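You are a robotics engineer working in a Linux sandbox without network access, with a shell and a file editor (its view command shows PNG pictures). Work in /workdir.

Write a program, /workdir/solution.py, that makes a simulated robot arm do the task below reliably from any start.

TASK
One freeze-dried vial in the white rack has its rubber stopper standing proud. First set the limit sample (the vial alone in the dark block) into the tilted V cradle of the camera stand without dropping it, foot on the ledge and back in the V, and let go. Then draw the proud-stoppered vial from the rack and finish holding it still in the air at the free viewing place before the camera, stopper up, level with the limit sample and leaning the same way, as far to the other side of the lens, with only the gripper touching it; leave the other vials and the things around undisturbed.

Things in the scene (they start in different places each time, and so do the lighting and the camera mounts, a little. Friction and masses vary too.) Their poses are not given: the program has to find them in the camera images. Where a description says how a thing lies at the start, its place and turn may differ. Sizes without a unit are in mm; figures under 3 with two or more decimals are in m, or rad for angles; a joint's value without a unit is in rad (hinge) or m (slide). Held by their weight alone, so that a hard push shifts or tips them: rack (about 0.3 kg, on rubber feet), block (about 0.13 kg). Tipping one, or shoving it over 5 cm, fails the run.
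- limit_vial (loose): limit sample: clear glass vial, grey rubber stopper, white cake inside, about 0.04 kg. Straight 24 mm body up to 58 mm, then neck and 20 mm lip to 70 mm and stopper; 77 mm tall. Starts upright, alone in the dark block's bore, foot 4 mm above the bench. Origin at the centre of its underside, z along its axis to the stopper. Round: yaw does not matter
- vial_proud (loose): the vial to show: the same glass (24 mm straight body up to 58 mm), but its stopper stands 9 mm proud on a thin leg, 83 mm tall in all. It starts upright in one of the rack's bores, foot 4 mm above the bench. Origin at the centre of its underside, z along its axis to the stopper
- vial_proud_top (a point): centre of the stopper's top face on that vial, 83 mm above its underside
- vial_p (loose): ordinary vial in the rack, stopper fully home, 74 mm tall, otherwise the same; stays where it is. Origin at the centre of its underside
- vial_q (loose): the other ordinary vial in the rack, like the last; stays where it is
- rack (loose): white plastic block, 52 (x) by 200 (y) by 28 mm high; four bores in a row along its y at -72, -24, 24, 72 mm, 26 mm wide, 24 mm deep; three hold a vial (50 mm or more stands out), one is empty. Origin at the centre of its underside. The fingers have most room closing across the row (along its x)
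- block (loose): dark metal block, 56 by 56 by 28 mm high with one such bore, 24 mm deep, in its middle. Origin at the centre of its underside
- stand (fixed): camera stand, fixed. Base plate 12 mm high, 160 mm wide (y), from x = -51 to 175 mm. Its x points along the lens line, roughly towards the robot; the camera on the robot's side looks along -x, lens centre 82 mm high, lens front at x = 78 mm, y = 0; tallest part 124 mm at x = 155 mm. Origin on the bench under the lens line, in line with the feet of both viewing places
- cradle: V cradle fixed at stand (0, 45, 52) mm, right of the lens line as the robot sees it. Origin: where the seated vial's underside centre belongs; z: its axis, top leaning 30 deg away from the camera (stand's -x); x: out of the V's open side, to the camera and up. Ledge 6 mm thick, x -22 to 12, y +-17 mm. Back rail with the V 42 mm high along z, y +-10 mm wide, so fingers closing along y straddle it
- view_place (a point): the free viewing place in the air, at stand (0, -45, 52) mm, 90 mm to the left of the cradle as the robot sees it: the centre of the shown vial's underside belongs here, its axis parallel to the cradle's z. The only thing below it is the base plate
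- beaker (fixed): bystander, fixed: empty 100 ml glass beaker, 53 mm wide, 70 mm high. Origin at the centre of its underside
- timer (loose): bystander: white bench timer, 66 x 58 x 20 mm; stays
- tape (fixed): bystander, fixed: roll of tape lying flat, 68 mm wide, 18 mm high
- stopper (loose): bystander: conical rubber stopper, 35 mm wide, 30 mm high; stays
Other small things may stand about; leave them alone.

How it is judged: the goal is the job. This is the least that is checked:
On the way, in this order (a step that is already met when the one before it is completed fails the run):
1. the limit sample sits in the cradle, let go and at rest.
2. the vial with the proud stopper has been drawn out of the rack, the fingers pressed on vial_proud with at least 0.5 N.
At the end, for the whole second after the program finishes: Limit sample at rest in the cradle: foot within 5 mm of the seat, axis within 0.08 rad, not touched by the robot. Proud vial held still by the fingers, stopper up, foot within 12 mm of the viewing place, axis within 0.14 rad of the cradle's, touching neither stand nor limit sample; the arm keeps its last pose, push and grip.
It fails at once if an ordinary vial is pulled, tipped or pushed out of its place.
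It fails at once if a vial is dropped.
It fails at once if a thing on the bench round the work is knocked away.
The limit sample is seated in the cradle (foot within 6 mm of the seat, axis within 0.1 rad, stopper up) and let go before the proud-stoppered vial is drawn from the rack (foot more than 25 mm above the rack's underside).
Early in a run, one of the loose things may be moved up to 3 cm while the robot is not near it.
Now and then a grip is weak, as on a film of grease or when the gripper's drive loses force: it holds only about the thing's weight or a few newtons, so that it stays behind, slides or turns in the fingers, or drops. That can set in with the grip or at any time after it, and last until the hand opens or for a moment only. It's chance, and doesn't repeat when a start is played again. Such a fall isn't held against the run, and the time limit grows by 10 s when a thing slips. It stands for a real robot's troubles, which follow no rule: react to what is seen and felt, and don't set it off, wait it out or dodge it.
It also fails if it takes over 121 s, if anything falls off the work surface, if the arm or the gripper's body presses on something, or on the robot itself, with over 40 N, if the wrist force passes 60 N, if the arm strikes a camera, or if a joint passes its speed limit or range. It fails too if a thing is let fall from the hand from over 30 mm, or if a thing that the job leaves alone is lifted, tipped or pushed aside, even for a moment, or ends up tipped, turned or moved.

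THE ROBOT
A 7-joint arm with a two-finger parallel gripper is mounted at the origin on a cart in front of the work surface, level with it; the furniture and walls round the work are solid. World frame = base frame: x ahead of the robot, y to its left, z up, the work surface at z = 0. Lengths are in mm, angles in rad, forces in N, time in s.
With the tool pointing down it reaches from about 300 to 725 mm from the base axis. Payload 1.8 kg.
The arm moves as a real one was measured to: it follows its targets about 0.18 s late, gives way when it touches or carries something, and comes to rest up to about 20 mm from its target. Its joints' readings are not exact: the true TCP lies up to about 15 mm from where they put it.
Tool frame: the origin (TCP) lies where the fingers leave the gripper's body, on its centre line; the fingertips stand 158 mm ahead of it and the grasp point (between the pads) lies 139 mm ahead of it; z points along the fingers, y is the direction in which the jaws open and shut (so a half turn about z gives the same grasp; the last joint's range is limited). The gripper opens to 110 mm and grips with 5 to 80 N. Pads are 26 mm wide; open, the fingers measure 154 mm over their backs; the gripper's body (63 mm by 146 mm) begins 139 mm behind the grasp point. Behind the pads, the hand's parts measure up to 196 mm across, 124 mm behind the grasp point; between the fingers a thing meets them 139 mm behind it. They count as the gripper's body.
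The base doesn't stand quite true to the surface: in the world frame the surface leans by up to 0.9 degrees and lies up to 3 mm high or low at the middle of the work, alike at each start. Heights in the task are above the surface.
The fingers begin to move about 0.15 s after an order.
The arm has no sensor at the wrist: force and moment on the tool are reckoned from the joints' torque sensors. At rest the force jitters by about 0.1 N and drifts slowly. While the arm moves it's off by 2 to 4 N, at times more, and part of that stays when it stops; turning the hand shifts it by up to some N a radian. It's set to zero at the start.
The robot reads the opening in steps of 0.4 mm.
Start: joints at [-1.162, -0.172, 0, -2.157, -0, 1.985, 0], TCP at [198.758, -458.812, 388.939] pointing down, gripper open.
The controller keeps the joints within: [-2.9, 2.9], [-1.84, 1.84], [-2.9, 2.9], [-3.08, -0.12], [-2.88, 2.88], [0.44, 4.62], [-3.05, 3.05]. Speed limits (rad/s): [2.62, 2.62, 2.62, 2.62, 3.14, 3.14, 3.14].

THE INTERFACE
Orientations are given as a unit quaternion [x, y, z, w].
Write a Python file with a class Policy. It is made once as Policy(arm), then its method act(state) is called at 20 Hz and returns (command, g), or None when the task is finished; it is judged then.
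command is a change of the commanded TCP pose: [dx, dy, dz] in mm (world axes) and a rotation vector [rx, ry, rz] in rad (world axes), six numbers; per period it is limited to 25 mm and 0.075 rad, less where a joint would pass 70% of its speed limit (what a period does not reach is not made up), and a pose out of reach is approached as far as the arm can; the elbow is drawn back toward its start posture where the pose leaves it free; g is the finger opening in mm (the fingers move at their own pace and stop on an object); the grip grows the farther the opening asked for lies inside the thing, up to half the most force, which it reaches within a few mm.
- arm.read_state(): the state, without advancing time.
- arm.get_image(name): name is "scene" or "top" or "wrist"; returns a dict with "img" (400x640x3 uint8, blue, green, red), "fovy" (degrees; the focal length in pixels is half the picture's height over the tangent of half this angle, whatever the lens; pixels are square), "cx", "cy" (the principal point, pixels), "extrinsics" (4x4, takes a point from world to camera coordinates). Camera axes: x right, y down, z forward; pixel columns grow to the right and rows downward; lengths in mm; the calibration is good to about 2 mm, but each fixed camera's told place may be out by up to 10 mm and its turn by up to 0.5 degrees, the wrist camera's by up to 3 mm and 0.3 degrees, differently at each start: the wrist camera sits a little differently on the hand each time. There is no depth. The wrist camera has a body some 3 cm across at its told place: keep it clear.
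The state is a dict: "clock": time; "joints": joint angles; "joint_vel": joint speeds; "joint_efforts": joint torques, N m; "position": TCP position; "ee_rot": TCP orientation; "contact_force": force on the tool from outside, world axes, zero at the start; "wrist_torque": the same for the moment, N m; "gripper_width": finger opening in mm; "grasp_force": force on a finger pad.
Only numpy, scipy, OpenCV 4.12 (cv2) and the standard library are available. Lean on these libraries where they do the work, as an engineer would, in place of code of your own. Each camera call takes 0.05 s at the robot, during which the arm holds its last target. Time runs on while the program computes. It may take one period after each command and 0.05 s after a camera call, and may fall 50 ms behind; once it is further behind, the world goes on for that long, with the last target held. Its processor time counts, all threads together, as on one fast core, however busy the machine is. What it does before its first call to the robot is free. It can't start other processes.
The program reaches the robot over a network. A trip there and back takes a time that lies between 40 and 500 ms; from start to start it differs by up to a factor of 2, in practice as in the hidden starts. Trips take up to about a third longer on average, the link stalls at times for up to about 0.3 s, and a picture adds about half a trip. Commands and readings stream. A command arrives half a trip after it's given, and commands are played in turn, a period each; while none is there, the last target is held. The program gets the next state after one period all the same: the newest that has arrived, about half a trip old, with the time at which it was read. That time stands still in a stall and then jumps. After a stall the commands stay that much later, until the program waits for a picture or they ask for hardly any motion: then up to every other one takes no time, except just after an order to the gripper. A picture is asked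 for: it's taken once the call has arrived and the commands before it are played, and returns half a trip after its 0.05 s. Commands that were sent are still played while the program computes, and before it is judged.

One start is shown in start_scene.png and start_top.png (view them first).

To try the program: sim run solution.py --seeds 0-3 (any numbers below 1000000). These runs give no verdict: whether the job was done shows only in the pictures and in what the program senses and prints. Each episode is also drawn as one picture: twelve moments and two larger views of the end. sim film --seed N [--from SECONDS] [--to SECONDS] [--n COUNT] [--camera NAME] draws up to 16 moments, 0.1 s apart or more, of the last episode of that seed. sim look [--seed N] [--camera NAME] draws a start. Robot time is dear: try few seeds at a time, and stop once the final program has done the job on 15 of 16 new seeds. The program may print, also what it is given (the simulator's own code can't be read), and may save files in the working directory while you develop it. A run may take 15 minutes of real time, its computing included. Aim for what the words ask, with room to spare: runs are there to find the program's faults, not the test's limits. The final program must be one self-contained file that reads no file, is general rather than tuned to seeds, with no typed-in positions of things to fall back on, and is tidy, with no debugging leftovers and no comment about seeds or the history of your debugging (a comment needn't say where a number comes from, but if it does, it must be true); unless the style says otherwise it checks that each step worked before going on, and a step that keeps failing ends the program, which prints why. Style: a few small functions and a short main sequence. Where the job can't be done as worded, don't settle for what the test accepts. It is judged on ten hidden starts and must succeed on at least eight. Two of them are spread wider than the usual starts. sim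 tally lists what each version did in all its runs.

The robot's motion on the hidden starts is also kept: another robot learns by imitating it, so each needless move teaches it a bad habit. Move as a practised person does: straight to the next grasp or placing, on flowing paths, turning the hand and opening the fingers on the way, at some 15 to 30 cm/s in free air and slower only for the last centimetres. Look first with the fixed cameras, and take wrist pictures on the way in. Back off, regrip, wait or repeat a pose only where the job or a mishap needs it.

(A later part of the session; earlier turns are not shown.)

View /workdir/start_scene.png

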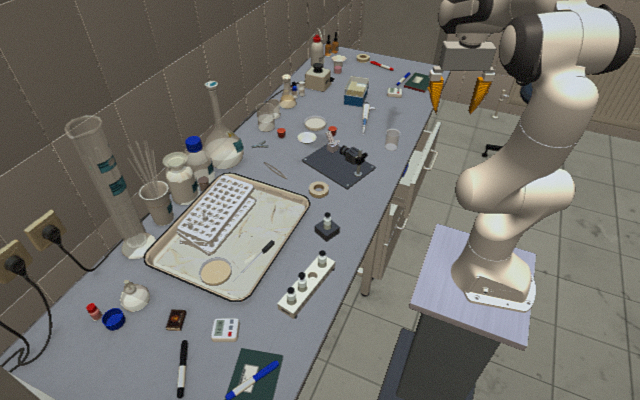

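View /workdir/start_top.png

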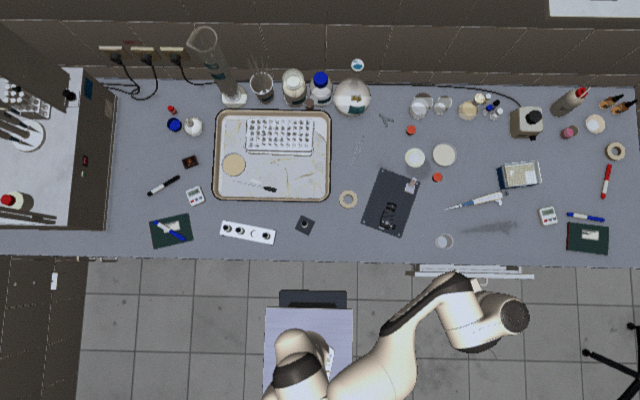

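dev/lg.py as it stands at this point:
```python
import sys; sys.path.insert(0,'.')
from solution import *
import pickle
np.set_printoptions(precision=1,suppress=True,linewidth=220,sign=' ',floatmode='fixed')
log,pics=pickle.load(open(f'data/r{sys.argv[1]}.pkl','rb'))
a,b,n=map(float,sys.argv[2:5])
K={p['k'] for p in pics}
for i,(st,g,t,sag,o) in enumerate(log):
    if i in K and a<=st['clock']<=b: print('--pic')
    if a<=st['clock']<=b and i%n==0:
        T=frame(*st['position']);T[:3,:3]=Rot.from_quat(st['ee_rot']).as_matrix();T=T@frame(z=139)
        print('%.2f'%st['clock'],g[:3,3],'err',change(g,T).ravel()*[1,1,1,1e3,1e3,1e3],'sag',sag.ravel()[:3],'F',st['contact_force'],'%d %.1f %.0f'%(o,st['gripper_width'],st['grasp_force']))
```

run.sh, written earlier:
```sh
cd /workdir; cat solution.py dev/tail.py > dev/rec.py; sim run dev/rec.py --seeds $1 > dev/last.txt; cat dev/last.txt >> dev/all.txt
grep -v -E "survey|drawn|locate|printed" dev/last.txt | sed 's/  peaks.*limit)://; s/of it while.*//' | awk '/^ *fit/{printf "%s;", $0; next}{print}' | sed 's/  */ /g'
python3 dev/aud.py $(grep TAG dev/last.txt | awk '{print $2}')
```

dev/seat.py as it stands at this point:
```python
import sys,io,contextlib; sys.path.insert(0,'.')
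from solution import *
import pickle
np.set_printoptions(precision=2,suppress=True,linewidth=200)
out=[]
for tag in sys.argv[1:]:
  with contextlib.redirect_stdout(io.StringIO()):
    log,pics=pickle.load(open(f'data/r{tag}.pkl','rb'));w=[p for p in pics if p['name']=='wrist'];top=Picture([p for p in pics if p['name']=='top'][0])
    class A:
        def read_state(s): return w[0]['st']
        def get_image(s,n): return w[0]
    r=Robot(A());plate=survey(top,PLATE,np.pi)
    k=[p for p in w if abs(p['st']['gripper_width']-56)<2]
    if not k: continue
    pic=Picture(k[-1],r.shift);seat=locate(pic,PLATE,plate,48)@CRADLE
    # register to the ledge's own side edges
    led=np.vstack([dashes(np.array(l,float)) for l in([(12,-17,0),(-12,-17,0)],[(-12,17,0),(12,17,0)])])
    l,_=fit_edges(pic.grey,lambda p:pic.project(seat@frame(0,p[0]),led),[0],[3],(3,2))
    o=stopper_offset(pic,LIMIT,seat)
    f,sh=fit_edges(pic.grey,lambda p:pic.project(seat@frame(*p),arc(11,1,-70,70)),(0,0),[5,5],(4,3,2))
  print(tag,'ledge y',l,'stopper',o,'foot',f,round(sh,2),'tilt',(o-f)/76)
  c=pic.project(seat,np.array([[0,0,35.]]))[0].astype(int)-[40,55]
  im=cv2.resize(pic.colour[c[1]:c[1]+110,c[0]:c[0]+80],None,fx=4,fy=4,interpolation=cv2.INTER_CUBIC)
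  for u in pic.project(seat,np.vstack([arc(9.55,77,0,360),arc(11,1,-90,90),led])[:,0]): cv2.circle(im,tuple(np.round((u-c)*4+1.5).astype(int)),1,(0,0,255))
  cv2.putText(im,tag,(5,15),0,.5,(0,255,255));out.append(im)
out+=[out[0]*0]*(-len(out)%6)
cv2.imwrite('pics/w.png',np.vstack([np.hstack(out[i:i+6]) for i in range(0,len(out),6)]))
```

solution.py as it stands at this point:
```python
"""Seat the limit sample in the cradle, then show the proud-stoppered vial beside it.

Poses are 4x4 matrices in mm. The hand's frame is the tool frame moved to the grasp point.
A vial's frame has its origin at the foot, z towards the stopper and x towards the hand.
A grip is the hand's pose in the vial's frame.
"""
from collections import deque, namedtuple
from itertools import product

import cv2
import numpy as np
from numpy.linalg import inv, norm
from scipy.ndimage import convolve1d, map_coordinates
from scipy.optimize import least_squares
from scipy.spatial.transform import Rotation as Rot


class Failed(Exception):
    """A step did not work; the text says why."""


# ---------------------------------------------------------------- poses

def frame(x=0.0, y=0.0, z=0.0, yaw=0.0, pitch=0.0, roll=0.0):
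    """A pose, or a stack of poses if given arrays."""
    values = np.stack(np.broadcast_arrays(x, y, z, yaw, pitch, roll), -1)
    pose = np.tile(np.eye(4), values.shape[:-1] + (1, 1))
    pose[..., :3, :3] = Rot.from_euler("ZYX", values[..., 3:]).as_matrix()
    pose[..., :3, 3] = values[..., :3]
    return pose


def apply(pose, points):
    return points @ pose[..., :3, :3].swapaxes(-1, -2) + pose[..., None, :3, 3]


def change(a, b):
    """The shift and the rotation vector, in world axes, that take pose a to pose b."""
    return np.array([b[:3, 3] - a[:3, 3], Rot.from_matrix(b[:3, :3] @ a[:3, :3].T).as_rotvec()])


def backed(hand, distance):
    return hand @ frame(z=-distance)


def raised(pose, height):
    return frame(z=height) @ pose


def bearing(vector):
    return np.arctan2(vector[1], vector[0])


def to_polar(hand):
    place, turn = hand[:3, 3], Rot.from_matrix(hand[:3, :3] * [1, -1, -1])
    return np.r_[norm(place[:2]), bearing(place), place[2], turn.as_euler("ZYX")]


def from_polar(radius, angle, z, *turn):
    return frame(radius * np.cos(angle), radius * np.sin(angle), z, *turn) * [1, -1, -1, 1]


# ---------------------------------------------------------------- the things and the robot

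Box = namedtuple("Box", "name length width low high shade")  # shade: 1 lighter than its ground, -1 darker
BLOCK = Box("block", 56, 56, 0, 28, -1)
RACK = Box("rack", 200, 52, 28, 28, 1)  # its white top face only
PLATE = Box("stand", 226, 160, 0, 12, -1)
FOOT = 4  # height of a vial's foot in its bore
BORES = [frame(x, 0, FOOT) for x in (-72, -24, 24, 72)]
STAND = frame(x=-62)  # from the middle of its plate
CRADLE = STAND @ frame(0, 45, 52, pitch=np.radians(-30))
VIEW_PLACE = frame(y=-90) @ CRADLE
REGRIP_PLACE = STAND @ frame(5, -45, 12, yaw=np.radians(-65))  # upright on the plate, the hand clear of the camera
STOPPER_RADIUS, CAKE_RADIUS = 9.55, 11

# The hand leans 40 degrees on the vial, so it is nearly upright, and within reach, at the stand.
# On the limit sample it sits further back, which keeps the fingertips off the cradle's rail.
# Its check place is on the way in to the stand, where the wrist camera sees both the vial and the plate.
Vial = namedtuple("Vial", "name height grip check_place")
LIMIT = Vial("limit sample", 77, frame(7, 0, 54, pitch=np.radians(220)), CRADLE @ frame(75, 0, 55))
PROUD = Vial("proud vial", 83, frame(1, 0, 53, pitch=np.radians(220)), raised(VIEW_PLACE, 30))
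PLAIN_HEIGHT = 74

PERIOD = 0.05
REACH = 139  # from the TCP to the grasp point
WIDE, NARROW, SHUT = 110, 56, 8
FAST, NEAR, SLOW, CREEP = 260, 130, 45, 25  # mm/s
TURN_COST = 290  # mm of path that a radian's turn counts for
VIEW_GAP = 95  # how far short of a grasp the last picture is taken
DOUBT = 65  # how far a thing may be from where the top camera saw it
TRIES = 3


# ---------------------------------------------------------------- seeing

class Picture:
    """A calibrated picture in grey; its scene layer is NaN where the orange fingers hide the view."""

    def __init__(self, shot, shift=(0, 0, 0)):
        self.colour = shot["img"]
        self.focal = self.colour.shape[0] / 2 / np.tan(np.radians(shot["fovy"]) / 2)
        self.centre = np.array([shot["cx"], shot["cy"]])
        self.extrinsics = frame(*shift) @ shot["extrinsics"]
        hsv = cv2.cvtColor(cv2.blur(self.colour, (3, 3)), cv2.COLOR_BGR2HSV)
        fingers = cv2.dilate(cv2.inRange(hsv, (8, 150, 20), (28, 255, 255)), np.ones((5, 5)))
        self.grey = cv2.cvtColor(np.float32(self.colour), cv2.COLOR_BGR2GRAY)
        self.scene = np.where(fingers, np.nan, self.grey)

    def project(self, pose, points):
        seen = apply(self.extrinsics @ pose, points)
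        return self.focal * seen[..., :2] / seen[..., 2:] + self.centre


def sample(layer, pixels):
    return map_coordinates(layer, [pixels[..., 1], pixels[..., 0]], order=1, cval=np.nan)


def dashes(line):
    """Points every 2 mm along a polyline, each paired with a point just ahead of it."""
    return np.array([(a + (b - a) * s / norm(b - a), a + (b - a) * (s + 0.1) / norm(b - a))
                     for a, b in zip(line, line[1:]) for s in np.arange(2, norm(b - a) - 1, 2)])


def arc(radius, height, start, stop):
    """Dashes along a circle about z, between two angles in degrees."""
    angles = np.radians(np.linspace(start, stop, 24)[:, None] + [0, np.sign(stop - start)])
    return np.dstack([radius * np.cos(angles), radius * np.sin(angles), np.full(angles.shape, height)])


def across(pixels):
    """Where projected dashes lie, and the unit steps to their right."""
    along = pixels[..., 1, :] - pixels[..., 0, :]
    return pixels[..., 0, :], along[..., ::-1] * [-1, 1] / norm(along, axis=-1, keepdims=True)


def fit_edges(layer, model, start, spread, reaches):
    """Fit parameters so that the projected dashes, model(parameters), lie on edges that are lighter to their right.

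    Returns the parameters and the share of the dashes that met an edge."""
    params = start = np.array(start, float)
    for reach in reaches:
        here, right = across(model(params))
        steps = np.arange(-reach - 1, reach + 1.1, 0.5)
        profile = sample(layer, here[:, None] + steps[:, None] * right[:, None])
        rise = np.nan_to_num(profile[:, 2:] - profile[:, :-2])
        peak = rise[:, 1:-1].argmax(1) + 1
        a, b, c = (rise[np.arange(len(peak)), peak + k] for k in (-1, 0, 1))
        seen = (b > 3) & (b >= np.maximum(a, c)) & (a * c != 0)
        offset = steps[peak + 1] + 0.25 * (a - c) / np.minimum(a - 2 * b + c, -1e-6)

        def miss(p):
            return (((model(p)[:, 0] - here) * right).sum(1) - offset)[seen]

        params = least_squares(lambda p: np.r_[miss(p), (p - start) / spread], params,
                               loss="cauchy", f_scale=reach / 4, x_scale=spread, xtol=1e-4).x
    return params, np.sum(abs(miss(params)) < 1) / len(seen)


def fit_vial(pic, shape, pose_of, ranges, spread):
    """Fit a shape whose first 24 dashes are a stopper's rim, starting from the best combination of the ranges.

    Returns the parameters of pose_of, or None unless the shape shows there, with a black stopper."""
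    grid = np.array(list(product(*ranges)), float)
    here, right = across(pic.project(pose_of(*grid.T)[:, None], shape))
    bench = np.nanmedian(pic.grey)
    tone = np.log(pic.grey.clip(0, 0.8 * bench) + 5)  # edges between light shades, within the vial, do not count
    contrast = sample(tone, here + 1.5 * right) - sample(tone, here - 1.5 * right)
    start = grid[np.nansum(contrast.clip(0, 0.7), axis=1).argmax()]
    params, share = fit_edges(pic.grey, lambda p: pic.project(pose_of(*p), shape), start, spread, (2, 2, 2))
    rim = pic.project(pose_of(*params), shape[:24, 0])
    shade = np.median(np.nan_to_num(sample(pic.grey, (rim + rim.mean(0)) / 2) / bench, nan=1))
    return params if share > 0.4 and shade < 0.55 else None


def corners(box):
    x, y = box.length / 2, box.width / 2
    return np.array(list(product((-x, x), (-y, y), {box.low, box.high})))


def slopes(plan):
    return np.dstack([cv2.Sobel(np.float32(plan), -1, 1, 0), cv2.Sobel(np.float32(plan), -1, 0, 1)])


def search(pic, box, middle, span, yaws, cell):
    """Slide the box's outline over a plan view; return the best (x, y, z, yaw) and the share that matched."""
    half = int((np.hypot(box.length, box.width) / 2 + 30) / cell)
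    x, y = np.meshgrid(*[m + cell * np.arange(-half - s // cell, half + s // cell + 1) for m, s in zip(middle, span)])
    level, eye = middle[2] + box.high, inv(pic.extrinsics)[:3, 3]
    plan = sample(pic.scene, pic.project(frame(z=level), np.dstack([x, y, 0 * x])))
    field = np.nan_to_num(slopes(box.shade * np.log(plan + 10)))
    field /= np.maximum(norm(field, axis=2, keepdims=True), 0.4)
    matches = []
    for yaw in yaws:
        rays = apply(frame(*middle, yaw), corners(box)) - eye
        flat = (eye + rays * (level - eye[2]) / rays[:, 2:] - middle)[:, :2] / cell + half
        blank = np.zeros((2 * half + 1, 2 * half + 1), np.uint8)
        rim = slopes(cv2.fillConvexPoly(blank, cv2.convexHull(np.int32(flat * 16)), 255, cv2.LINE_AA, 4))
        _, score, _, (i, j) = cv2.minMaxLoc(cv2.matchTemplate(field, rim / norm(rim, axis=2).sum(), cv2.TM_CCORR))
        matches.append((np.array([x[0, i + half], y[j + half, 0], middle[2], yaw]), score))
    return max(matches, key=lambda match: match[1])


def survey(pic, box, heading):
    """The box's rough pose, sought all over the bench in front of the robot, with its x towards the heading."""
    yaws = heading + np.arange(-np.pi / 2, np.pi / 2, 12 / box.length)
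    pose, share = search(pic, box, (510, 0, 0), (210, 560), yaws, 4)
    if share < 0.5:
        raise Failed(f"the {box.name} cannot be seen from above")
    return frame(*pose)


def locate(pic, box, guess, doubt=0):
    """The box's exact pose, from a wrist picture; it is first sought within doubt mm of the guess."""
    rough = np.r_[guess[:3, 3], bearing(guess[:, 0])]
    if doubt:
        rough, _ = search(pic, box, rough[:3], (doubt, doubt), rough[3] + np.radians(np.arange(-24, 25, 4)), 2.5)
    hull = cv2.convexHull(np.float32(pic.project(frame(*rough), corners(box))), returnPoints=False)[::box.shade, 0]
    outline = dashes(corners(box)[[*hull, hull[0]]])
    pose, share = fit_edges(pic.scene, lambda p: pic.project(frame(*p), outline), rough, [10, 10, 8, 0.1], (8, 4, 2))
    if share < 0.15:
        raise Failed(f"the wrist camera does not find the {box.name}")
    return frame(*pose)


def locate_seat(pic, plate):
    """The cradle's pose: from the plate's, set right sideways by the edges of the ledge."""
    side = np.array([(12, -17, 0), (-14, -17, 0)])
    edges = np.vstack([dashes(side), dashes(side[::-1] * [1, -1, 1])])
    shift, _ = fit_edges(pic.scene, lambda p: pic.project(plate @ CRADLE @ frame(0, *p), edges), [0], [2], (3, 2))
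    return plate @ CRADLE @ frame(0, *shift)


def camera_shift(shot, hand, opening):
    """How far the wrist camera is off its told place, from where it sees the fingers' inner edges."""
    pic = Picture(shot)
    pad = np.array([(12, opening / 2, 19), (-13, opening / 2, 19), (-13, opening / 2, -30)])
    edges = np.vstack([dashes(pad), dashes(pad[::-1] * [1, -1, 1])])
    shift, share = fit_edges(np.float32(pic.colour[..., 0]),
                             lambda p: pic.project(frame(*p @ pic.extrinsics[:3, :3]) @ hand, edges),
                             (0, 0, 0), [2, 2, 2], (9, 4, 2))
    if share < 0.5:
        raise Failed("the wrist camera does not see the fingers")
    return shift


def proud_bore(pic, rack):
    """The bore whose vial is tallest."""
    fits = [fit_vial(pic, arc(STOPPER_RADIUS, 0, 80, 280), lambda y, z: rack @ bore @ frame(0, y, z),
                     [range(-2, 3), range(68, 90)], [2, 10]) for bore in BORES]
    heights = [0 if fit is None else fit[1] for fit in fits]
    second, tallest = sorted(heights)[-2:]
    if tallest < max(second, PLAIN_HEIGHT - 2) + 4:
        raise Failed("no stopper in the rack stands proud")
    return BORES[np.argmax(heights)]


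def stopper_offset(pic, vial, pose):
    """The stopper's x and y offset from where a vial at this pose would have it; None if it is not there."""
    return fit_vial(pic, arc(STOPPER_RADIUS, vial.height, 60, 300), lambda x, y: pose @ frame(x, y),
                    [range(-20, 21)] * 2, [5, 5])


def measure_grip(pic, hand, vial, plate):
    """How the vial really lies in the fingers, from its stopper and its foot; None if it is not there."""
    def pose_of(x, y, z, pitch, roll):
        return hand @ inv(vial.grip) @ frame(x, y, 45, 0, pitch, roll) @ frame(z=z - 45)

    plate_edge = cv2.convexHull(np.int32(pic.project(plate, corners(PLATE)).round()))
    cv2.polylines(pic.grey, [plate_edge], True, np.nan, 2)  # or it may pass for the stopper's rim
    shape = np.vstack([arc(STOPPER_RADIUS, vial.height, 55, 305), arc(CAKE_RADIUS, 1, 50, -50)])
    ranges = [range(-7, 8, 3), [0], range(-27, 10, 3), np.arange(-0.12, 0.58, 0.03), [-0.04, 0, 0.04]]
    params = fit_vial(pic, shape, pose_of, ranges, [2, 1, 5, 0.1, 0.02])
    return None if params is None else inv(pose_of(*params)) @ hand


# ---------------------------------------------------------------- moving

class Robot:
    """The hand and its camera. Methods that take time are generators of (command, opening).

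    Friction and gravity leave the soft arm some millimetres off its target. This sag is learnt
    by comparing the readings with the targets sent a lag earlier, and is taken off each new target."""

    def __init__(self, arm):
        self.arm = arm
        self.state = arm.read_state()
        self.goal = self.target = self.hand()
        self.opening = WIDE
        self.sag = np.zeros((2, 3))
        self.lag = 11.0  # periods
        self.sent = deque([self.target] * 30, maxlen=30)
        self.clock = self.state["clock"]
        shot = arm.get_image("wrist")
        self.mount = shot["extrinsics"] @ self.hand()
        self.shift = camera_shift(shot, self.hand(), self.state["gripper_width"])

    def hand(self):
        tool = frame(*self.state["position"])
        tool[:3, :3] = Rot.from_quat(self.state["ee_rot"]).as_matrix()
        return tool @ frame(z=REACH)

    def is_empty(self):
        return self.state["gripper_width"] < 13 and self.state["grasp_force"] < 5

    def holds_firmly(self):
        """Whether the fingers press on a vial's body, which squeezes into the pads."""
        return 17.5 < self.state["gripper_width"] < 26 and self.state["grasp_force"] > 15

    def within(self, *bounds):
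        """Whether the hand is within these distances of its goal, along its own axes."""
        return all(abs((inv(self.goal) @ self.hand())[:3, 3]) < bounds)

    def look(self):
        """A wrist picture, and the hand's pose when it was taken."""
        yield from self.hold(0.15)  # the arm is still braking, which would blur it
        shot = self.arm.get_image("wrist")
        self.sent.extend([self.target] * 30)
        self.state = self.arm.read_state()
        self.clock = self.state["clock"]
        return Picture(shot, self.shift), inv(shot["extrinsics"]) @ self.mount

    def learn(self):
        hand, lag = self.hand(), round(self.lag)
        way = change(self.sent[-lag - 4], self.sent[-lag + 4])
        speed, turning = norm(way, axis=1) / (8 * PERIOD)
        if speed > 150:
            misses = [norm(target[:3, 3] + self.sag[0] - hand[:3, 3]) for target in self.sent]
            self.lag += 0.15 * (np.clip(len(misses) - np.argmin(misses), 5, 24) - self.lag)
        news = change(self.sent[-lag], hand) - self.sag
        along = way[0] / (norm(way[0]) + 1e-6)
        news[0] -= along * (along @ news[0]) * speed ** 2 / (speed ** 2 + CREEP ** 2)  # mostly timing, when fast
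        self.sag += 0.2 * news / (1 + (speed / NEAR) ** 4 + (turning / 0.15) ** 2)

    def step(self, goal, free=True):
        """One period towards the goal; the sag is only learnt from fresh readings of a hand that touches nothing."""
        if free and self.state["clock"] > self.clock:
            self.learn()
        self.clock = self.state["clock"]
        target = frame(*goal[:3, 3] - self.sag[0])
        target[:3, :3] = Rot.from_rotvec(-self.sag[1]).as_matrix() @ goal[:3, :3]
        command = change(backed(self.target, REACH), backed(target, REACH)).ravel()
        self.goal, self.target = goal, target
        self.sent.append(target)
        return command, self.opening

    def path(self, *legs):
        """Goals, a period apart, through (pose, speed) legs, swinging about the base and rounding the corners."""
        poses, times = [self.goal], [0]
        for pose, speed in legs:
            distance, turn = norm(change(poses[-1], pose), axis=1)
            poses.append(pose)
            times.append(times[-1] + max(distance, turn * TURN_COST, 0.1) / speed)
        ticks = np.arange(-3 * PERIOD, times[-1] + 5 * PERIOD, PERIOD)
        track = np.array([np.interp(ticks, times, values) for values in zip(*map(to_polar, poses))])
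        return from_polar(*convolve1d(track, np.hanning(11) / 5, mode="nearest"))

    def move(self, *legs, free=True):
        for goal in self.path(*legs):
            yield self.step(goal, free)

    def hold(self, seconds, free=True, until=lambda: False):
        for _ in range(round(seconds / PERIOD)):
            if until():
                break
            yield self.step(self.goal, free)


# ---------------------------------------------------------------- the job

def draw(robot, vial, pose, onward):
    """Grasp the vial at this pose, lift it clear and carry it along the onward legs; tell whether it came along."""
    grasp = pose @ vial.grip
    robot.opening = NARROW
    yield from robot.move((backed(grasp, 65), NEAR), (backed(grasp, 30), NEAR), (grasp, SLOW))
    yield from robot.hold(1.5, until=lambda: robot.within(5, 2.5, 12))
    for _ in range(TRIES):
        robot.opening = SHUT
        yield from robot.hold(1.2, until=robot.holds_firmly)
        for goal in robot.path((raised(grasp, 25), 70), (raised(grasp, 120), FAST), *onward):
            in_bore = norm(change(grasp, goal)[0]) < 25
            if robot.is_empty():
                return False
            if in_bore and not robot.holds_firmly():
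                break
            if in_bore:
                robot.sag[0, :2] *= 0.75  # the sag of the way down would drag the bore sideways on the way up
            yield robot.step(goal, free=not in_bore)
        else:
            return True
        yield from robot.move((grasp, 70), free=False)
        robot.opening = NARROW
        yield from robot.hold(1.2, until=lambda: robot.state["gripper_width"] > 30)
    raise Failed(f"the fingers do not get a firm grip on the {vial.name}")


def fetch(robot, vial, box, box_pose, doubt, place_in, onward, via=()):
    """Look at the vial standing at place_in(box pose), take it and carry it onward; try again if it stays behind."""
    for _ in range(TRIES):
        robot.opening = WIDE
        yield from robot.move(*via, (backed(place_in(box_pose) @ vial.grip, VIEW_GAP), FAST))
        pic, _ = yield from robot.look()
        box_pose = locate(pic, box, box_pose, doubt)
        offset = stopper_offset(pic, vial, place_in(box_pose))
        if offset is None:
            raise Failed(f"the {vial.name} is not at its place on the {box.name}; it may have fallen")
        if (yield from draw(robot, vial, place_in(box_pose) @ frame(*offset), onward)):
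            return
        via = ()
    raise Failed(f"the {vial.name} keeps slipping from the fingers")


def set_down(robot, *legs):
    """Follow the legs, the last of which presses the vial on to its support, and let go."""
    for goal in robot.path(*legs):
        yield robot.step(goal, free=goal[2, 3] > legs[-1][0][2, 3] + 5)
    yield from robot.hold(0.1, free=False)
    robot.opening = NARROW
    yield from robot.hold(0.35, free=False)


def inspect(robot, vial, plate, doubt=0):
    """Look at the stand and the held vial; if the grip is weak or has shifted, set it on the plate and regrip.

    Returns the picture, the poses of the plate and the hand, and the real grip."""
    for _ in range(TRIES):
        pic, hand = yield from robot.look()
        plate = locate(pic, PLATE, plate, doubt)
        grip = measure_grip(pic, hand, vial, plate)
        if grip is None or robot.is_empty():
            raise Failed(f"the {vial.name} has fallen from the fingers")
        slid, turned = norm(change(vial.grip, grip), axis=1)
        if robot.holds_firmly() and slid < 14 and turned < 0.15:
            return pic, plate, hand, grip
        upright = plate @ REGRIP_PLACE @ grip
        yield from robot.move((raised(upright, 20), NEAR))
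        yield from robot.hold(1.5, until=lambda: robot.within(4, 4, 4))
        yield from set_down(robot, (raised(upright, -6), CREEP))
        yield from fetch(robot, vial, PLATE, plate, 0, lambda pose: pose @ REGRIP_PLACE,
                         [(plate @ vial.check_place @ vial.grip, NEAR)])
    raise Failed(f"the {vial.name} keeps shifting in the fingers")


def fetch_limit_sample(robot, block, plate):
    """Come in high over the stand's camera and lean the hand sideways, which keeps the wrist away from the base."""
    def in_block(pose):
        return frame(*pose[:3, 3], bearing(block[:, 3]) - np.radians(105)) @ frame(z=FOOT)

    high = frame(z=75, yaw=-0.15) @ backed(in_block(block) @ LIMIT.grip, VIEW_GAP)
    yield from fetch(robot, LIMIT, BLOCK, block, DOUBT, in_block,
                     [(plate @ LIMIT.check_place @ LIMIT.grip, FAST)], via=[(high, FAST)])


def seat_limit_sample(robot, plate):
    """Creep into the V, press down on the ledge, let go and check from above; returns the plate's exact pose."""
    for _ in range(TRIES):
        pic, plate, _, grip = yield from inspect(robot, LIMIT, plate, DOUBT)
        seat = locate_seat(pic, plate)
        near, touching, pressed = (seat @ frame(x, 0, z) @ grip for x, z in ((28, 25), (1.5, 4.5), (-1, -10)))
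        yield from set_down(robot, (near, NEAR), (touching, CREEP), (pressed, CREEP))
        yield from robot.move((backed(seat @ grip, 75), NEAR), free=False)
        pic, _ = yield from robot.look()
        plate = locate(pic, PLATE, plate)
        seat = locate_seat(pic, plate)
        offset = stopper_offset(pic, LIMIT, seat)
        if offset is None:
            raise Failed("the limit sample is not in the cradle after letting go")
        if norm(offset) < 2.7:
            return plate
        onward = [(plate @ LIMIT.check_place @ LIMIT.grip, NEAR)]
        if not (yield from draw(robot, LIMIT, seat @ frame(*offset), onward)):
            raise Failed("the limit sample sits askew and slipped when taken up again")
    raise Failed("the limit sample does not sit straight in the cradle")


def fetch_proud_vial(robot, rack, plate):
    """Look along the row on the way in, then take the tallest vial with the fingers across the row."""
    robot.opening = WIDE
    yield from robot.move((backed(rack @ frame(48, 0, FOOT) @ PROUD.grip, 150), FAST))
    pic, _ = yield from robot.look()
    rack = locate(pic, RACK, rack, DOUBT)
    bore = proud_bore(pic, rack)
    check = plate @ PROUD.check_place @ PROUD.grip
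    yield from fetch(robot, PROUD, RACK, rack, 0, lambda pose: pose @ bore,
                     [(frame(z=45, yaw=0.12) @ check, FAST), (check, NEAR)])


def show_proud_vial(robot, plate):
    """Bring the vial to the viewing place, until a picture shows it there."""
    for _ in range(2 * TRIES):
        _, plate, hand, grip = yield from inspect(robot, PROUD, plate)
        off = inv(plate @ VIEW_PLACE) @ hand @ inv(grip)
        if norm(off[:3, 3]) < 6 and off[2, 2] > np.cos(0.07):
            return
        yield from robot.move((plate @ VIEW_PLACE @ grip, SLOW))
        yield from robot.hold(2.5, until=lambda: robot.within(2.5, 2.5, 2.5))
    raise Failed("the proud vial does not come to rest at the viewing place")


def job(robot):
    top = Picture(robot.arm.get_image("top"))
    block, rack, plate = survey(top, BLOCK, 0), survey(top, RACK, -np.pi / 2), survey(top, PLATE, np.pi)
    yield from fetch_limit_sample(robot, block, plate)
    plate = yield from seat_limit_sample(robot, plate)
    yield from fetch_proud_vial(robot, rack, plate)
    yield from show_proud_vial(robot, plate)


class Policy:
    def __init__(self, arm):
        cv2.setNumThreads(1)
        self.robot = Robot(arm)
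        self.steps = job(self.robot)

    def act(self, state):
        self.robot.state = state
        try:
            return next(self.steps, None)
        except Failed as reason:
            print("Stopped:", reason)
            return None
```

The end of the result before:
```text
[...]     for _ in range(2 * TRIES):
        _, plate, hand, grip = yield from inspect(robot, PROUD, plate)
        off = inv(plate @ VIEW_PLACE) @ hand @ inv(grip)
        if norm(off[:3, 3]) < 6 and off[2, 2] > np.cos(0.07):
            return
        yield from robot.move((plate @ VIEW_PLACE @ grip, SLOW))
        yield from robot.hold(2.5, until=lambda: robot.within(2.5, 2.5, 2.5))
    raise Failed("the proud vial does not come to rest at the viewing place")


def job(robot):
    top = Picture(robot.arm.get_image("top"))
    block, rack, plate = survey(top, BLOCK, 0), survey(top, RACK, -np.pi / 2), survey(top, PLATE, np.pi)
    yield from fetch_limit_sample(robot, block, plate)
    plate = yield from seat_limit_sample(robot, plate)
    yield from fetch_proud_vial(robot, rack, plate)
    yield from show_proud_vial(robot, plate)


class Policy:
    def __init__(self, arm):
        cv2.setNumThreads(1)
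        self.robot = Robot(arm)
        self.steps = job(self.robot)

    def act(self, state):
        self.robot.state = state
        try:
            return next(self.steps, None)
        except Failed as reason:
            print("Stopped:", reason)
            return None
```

```bash
cd /workdir; python3 - <<'E'
s=open('solution.py').read()
def rep(a,b):
    global s
    assert s.count(a)==1,(a,s.count(a)); s=s.replace(a,b)
rep('''        shot = arm.get_image("wrist")
        self.mount =''','''        self.mount = self.shift = None

    def calibrate(self):
        """Find where the wrist camera sits on the hand, while the arm is still at rest."""
        shot = self.arm.get_image("wrist")
        self.mount =''')
rep('''def job(robot):
''','''def job(robot):
    robot.calibrate()
''')
rep('''    if share < 0.5:
        raise Failed(f"the {box.name} cannot''','''    if share < 0.45:
        raise Failed(f"the {box.name} cannot''')
rep("# Its check place is","# A vial's check place is")
rep('''    def learn(self):
''','''    def learn(self):
        """Learn the lag while the hand moves fast, and the sag while it moves slowly."""
''')
open('solution.py','w').write(s)
E
sed -i 's/r=Robot(A());/r=Robot(A());r.calibrate();/' dev/seat.py dev/grips.py
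cat >> dev/aud.py <<'E'
    Q=np.array([l[0]['joints'] for l in log]);lo=np.array([-2.9,-1.84,-2.9,-3.08,-2.88,.44,-3.05]);hi=np.array([2.9,1.84,2.9,-.12,2.88,4.62,3.05])
    print('     joint margin %.2f q3 %.2f'%(min((Q-lo).min(),(hi-Q).min()),abs(Q[:,2]).max()))
E
md5sum solution.py; bash dev/run.sh 100,112,120,124,128,144,152,156
```

```text
95b729f15b723f14e0883f17c50baadb  solution.py
seed 100: ran (37.84 s, 0.95 s 
 {'wrist_N': 7.98, 'joint_speed': 0.47}
 fit [-0.3 0.8]; fit [ 1.4 0. 6.1 -0.4 0.2]; down [3.95 0.14 3.51] F [ 5.78 -1.93 6.04] 16.7
 fit [1.1 1.5]; fit [ 0.3 72.5]; fit [ 0.6 82. ]; fit None; fit [ 0.5 73.3]; fit [0.6 0.3]; fit [-1.9 0.2 1.3 0.4 0.2]; final [12.78 3.27 18.99] 0.015
 fit [-1.8 0.1 1.7 0.4 -0.1]; final [ 0.81 -0.87 2.57] 0.008
 TAG 953063
seed 112: ran (39.21 s, 1.09 s 
 {'wrist_N': 8.18, 'joint_speed': 0.39}
 fit [0. 0.3]; fit [-1.3 -0.1 0.3 -0.2 -0.8]; down [ 4.27 -0. 4.26] F [ 8.07 -0.65 4.11] 16.6
 fit [0.5 0.3]; fit [-0.1 72.5]; fit [-0. 81.6]; fit None; fit [-0. 72.2]; fit [ 1.1 -0.1]; fit [-1.2 -0.1 -2.4 -2.3 -0.9]; final [17.71 3.35 13.94] 0.023
 fit [-1.1 -0.1 -2.2 -2.2 -0.8]; final [-3.78 0.87 -0.62] 0.001
 TAG 052903
seed 120: ran (35.89 s, 1.08 s 
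 {'wrist_N': 5.8, 'joint_speed': 0.38}
 fit [0.1 0.6]; fit [-2.1 -0.2 -1.6 -1. -1. ]; down [ 3.05 -0.29 1.85] F [ 5.86 -1.34 0.84] 15.3
 fit [0.9 1.2]; fit [ 0.4 72.4]; fit [ 0.5 81.8]; fit None; fit [ 0.5 73.4]; fit [1.7 0.5]; fit [-3. 0.1 1.4 0.1 0. ]; final [15.99 1.6 19.41] 0.002
 fit [-2.9 0.1 1.7 0.3 0.1]; final [-1.36 1.07 1.65] 0.001
 TAG 968152
seed 124: ran (36.23 s, 1.12 s 
 {'wrist_N': 5.03, 'joint_speed': 0.47}
 fit [-0.2 0.5]; REGRIP 8.4417
 fit [ 0.6 -0.2 1.3 -1.4 1.9]; down [ 2.99 -0.06 1.23] F [ 3.38 -1.83 4.38] 16.8
 fit [ 0.5 -0.1]; fit [ 0.3 72.8]; fit [ 0.6 73.4]; fit None; fit [ 0.5 82.5]; fit [0.4 0.4]; fit [-0.2 -0.2 1.3 -0.6 2.5]; final [17. 3.08 17.8 ] 0.033
 fit [-0.3 -0.1 1.3 -0.6 2.6]; final [0.78 1.37 2.14] 0.006
 TAG 046830
seed 128: ran (34.58 s, 1.24 s 
 {'wrist_N': 6.72, 'joint_speed': 0.52}
 fit [-0.4 0.9]; fit [-3.5 0. -2.5 -1.7 -1.4]; down [ 2.58 -0.52 1.1 ] F [ 6.26 -0.4 4.37] 14.8
 fit [ 0.5 -0.1]; fit [ 0.8 82.1]; fit None; fit None; fit [ 0.8 73.8]; fit [0.2 0.6]; fit [-2.7 0.2 1.5 0.1 -0.8]; final [16.11 2.93 19.45] 0.003
 fit [-2.5 0.2 1.9 0.3 -0.8]; final [-0.6 0.67 3.1 ] 0.003
 TAG 987478
seed 144: ran (40.88 s, 1.05 s 
 {'wrist_N': 10.3, 'joint_speed': 0.48}
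 fit [0. 0.6]; fit [-1.3 0.2 2.9 -0.3 -1. ]; down [4.47 1.16 3.35] F [ 5.88 -0.75 5.44] 16.6
 fit [1.2 1.8]; fit [ 0.4 82. ]; fit [ 0.3 73.5]; fit None; fit [ 0.3 73.2]; fit [0.6 0.3]; REGRIP 28.9
 fit [-1.3 0.2 0.8 0.1 -1.4]; final [15.17 4.91 18.73] 0.005
 fit [-1.2 0.1 0.9 0.1 -1.3]; final [ 0.79 -0.48 1.91] 0.004
 TAG 992729
seed 152: ran (38.66 s, 1.14 s 
 {'wrist_N': 6.05, 'joint_speed': 0.48}
 fit [-0.2 0.7]; fit [-0.3 0.1 3.5 -0.9 -0.7]; down [ 3.53 -0.71 2.74] F [ 2.99 -1.27 2.19] 17.3
 fit [ 0.3 -1. ]; fit [ 0.5 72.7]; fit [ 0.4 73.1]; fit None; fit [ 0.5 82.3]; fit [0.4 0.6]; fit [-5.5 -0.1 -1.7 0. -0.8]; final [10.7 2.48 12.87] 0.014
 fit [-5.2 0.1 -1.3 -0.2 -0.4]; final [ 1.21 -0.46 3.93] 0.002
 TAG 956941
seed 156: ran (36.8 s, 1.2 s 
 {'wrist_N': 3.74, 'joint_speed': 0.44}
 fit [0.2 0.6]; REGRIP 8.8167
 fit [ 0.1 -0. 2.5 -0.5 1.7]; down [4.04 2.69 2.14] F [ 2.24 -0.57 4.54] 17.3
 fit [-1.1 -0.5]; fit [ 0.4 72.6]; fit [ 0.4 81.9]; fit None; fit [ 0.5 72.8]; fit [0.8 0.4]; fit [-2.9 0. 0.7 0. 0.6]; final [15.39 2.19 18.15] 0.013
 fit [-3. 0. 0.2 -0.1 0.6]; final [-0.74 0.15 1. ] 0.003
 TAG 004566
8 run
953063 block moved [ 1.4 -1.8  0.4] (0.9) rack moved [ 0.2 -0.3 -0. ] (1.0)  |  9.2:w21/f40 27.7:w21/f40
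     joint margin 0.38 q3 0.48
052903 block moved [ 3.2  0.9 -0.8] (1.0) rack moved [ 1.1 -0.3 -0.1] (1.0)  |  9.1:w21/f40 27.1:w21/f40 27.8:w23/f5 28.2:w19/f40
     joint margin 0.22 q3 0.27
968152 block moved [ 3.6  0.3 -0.7] (1.0) rack moved [0.1 0.3 0. ] (1.0)  |  8.3:w21/f40 26.2:w21/f40
     joint margin 0.52 q3 0.31
046830 block moved [ 2.6 -2.6  4.3] (0.6) rack moved [-0.2 -0.1 -0.2] (1.0)  |  7.8:w21/f40 8.0:w22/f10 9.7:w19/f40 26.9:w19/f40
     joint margin 0.53 q3 0.31
987478 block moved [ 3.   0.5 -0.5] (0.6) rack moved [ 1.8 -0.1 -1.1] (1.0)  |  7.8:w21/f40 25.5:w21/f40
     joint margin 0.48 q3 0.46
992729 block moved [ 2.8 -1.1  0.5] (0.5) rack moved [ 0.6 -0.2 -0.3] (1.0)  |  9.1:w21/f40 28.3:w21/f40 28.6:w23/f0 30.7:w19/f40
     joint margin 0.43 q3 0.48
956941 block moved [ 3.4 -1.9 -0.7] (0.7) rack moved [2.3 1.4 1.3] (1.0)  |  9.8:w21/f40 27.9:w21/f40
     joint margin 0.53 q3 0.36
004566 block moved [ 2.6 -0.7 -0.9] (1.0) rack moved [ 0.6  0.2 -0.2] (1.0)  |  8.0:w21/f40 8.3:w22/f10 10.2:w19/f40 16.0:w20/f25 27.9:w19/f40
     joint margin 0.47 q3 0.33
```

```bash
cd /workdir; python3 dev/seat.py 953063 052903 968152 046830 987478 992729 956941 004566; cp pics/w.png pics/w2.png; python3 dev/lg.py 004566 14.4 17.5 3; cat > dev/h.py <<'E'
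import sys; sys.path.insert(0,'.')
import solution as S
from solution import *
import pickle
fe=S.fit_edges
def g(*a):
    r=fe(*a);print(np.round(a[2],1),r[0].round(1),round(r[1],2));return r
out=[]
for tag in sys.argv[1:]:
    log,pics=pickle.load(open(f'data/r{tag}.pkl','rb'));w=[p for p in pics if p['name']=='wrist'];top=Picture([p for p in pics if p['name']=='top'][0])
    class A:
        def read_state(s): return w[0]['st']
        def get_image(s,n): return w[0]
    r=Robot(A());r.calibrate();pic=Picture(w[4],r.shift);rack=locate(pic,RACK,survey(top,RACK,-np.pi/2),65);S.fit_edges=g;proud_bore(pic,rack);S.fit_edges=fe;print(np.median(pic.grey))
    out.append(cv2.resize(pic.colour[70:300,250:370],None,fx=4,fy=4,interpolation=cv2.INTER_CUBIC))
cv2.imwrite('pics/w.png',np.hstack(out))
E
python3 dev/h.py 987478 052903 968152
```

View /workdir/pics/w.png

View /workdir/pics/w2.png

```text
953063 ledge y [-0.9] stopper [1.07 0.64] foot [1.72 1.33] 0.75 tilt [-0.01 -0.01]
052903 ledge y [-0.83] stopper [ 0.57 -0.57] foot [1.29 0.7 ] 0.46 tilt [-0.01 -0.02]
968152 ledge y [-0.83] stopper [0.86 0.34] foot [0.64 1.15] 1.0 tilt [ 0.   -0.01]
046830 ledge y [-0.88] stopper [ 0.5  -0.94] foot [0.97 0.5 ] 0.92 tilt [-0.01 -0.02]
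987478 ledge y [-0.54] stopper [ 0.54 -0.61] foot [0.5  0.05] 1.0 tilt [ 0.   -0.01]
992729 ledge y [-0.83] stopper [1.25 0.94] foot [1.09 1.1 ] 0.71 tilt [ 0. -0.]
956941 ledge y [-0.59] stopper [ 0.31 -1.56] foot [ 0.93 -0.37] 1.0 tilt [-0.01 -0.02]
004566 ledge y [-0.82] stopper [-1.07 -1.36] foot [ 1.39 -0.21] 0.38 tilt [-0.03 -0.02]
14.56 [ 577.5 -359.1  139.4] err [-15.8   6.6  44.4 -26.0 -22.0  10.5] sag [ 2.3  2.4 -3.4] F [ 0.4  1.2  0.8] 8 19.3 40
14.69 [ 581.3 -360.4  128.4] err [-20.2   8.3  54.8 -21.1 -11.8   6.0] sag [ 1.6  3.0 -3.7] F [ 0.0  1.9  1.5] 8 19.3 40
14.85 [ 583.0 -361.0  123.8] err [-20.0   7.8  50.3 -13.9  -2.4   2.8] sag [ 1.4  3.2 -4.6] F [-0.9  0.5  1.2] 8 19.3 40
14.95 [ 584.3 -361.4  120.4] err [-20.9   8.0  42.2  -5.1   9.8   2.3] sag [ 0.4  3.7 -5.5] F [-0.0  0.4 -1.1] 8 19.3 40
15.16 [ 585.7 -361.9  116.9] err [-17.6   5.3  20.0   3.8  22.0   1.1] sag [-1.5  4.2 -6.4] F [ 0.2  0.1  0.6] 8 19.3 40
15.30 [ 587.0 -362.4  113.4] err [-15.2   3.4  12.4   3.9  21.8   0.4] sag [-3.3  4.0 -7.3] F [ 0.3  0.2 -0.9] 8 19.3 40
15.45 [ 588.3 -362.9  109.9] err [-14.0   2.8  12.3   3.6  21.1   1.0] sag [-4.5  3.8 -8.0] F [ 0.3 -0.5 -1.6] 8 19.3 40
15.56 [ 589.7 -363.3  106.5] err [-13.3   2.7  16.0   2.0  18.7   1.8] sag [-4.7  3.6 -7.8] F [ 0.0 -0.9 -1.7] 8 19.3 40
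15.76 [ 591.0 -363.8  103.0] err [-10.9   2.1  18.8  -1.3  13.6   3.1] sag [-4.0  3.4 -6.4] F [ 0.1  0.3 -1.2] 8 19.3 40
15.87 [ 592.1 -364.2   99.5] err [-10.2   2.1  20.4  -2.5  11.7   3.4] sag [-4.0  3.5 -5.4] F [-0.3  1.6 -0.8] 8 19.3 40
16.02 [ 592.1 -364.2   96.0] err [-7.8  1.1 20.3 -4.5  8.8  3.8] sag [-4.4  3.5 -5.1] F [-0.3  0.3 -0.3] 8 20.0 26
16.20 [ 591.1 -363.8   92.5] err [-5.5  0.1 18.9 -5.3  7.7  3.5] sag [-5.5  3.2 -5.6] F [-0.5  0.6 -2.0] 8 20.4 26
16.35 [ 589.8 -363.4   89.0] err [-3.7 -0.8 18.1 -5.0  8.2  3.2] sag [-6.4  3.1 -6.0] F [ 0.3  0.3 -0.3] 8 20.4 26
16.51 [ 588.7 -363.0   85.8] err [-1.8 -1.7 16.7 -5.0  8.3  2.8] sag [-6.4  3.1 -6.0] F [-0.4  0.0 -0.2] 8 20.4 26
16.64 [ 588.2 -362.8   84.3] err [-0.6 -2.3 15.0 -5.4  7.6  2.4] sag [-6.4  3.1 -6.0] F [ 1.6  0.2  0.4] 8 20.4 26
16.81 [ 588.2 -362.8   84.2] err [ 0.4 -2.6 14.5 -6.7  5.4  2.3] sag [-6.4  3.1 -6.0] F [ 0.6  0.6  2.3] 8 20.4 26
16.91 [ 588.2 -362.8   84.2] err [ 0.4 -2.6 14.4 -6.7  5.4  2.3] sag [-6.4  3.1 -6.0] F [ 0.6  0.6  3.0] 56 20.4 26
17.11 [ 588.2 -362.8   84.2] err [ 0.6 -2.7 13.8 -6.9  5.0  2.2] sag [-6.4  3.1 -6.0] F [-0.1  0.7  4.5] 56 20.4 26
17.26 [ 588.2 -362.8   84.2] err [ 0.8 -2.8 13.1 -7.1  4.7  2.2] sag [-6.4  3.1 -6.0] F [ 0.2  0.9  4.2] 56 20.4 26
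17.38 [ 587.9 -362.7   86.3] err [ 1.1 -2.9 10.7 -7.2  4.6  2.3] sag [-6.4  3.1 -6.0] F [-0.2  0.9  4.3] 56 20.4 26
[ 1. 81.] [ 0.8 82.1] 1.0
[ 1. 73.] [ 0.8 73.9] 0.83
[ 2. 82.] [ 1.5 82.8] 0.38
[ 1. 71.] [ 0.8 73.8] 1.0
106.854
[ 0. 70.] [-0.1 72.5] 1.0
[ 0. 79.] [-0.  81.6] 0.79
[ 1. 89.] [ 0.9 83.1] 0.33
[ 0. 70.] [-0.  72.2] 1.0
119.271
[ 0. 70.] [ 0.4 72.4] 1.0
[ 1. 80.] [ 0.5 81.8] 0.79
[ 2. 89.] [ 2.2 97. ] 0.46
[ 0. 71.] [ 0.5 73.4] 1.0
111.641
```

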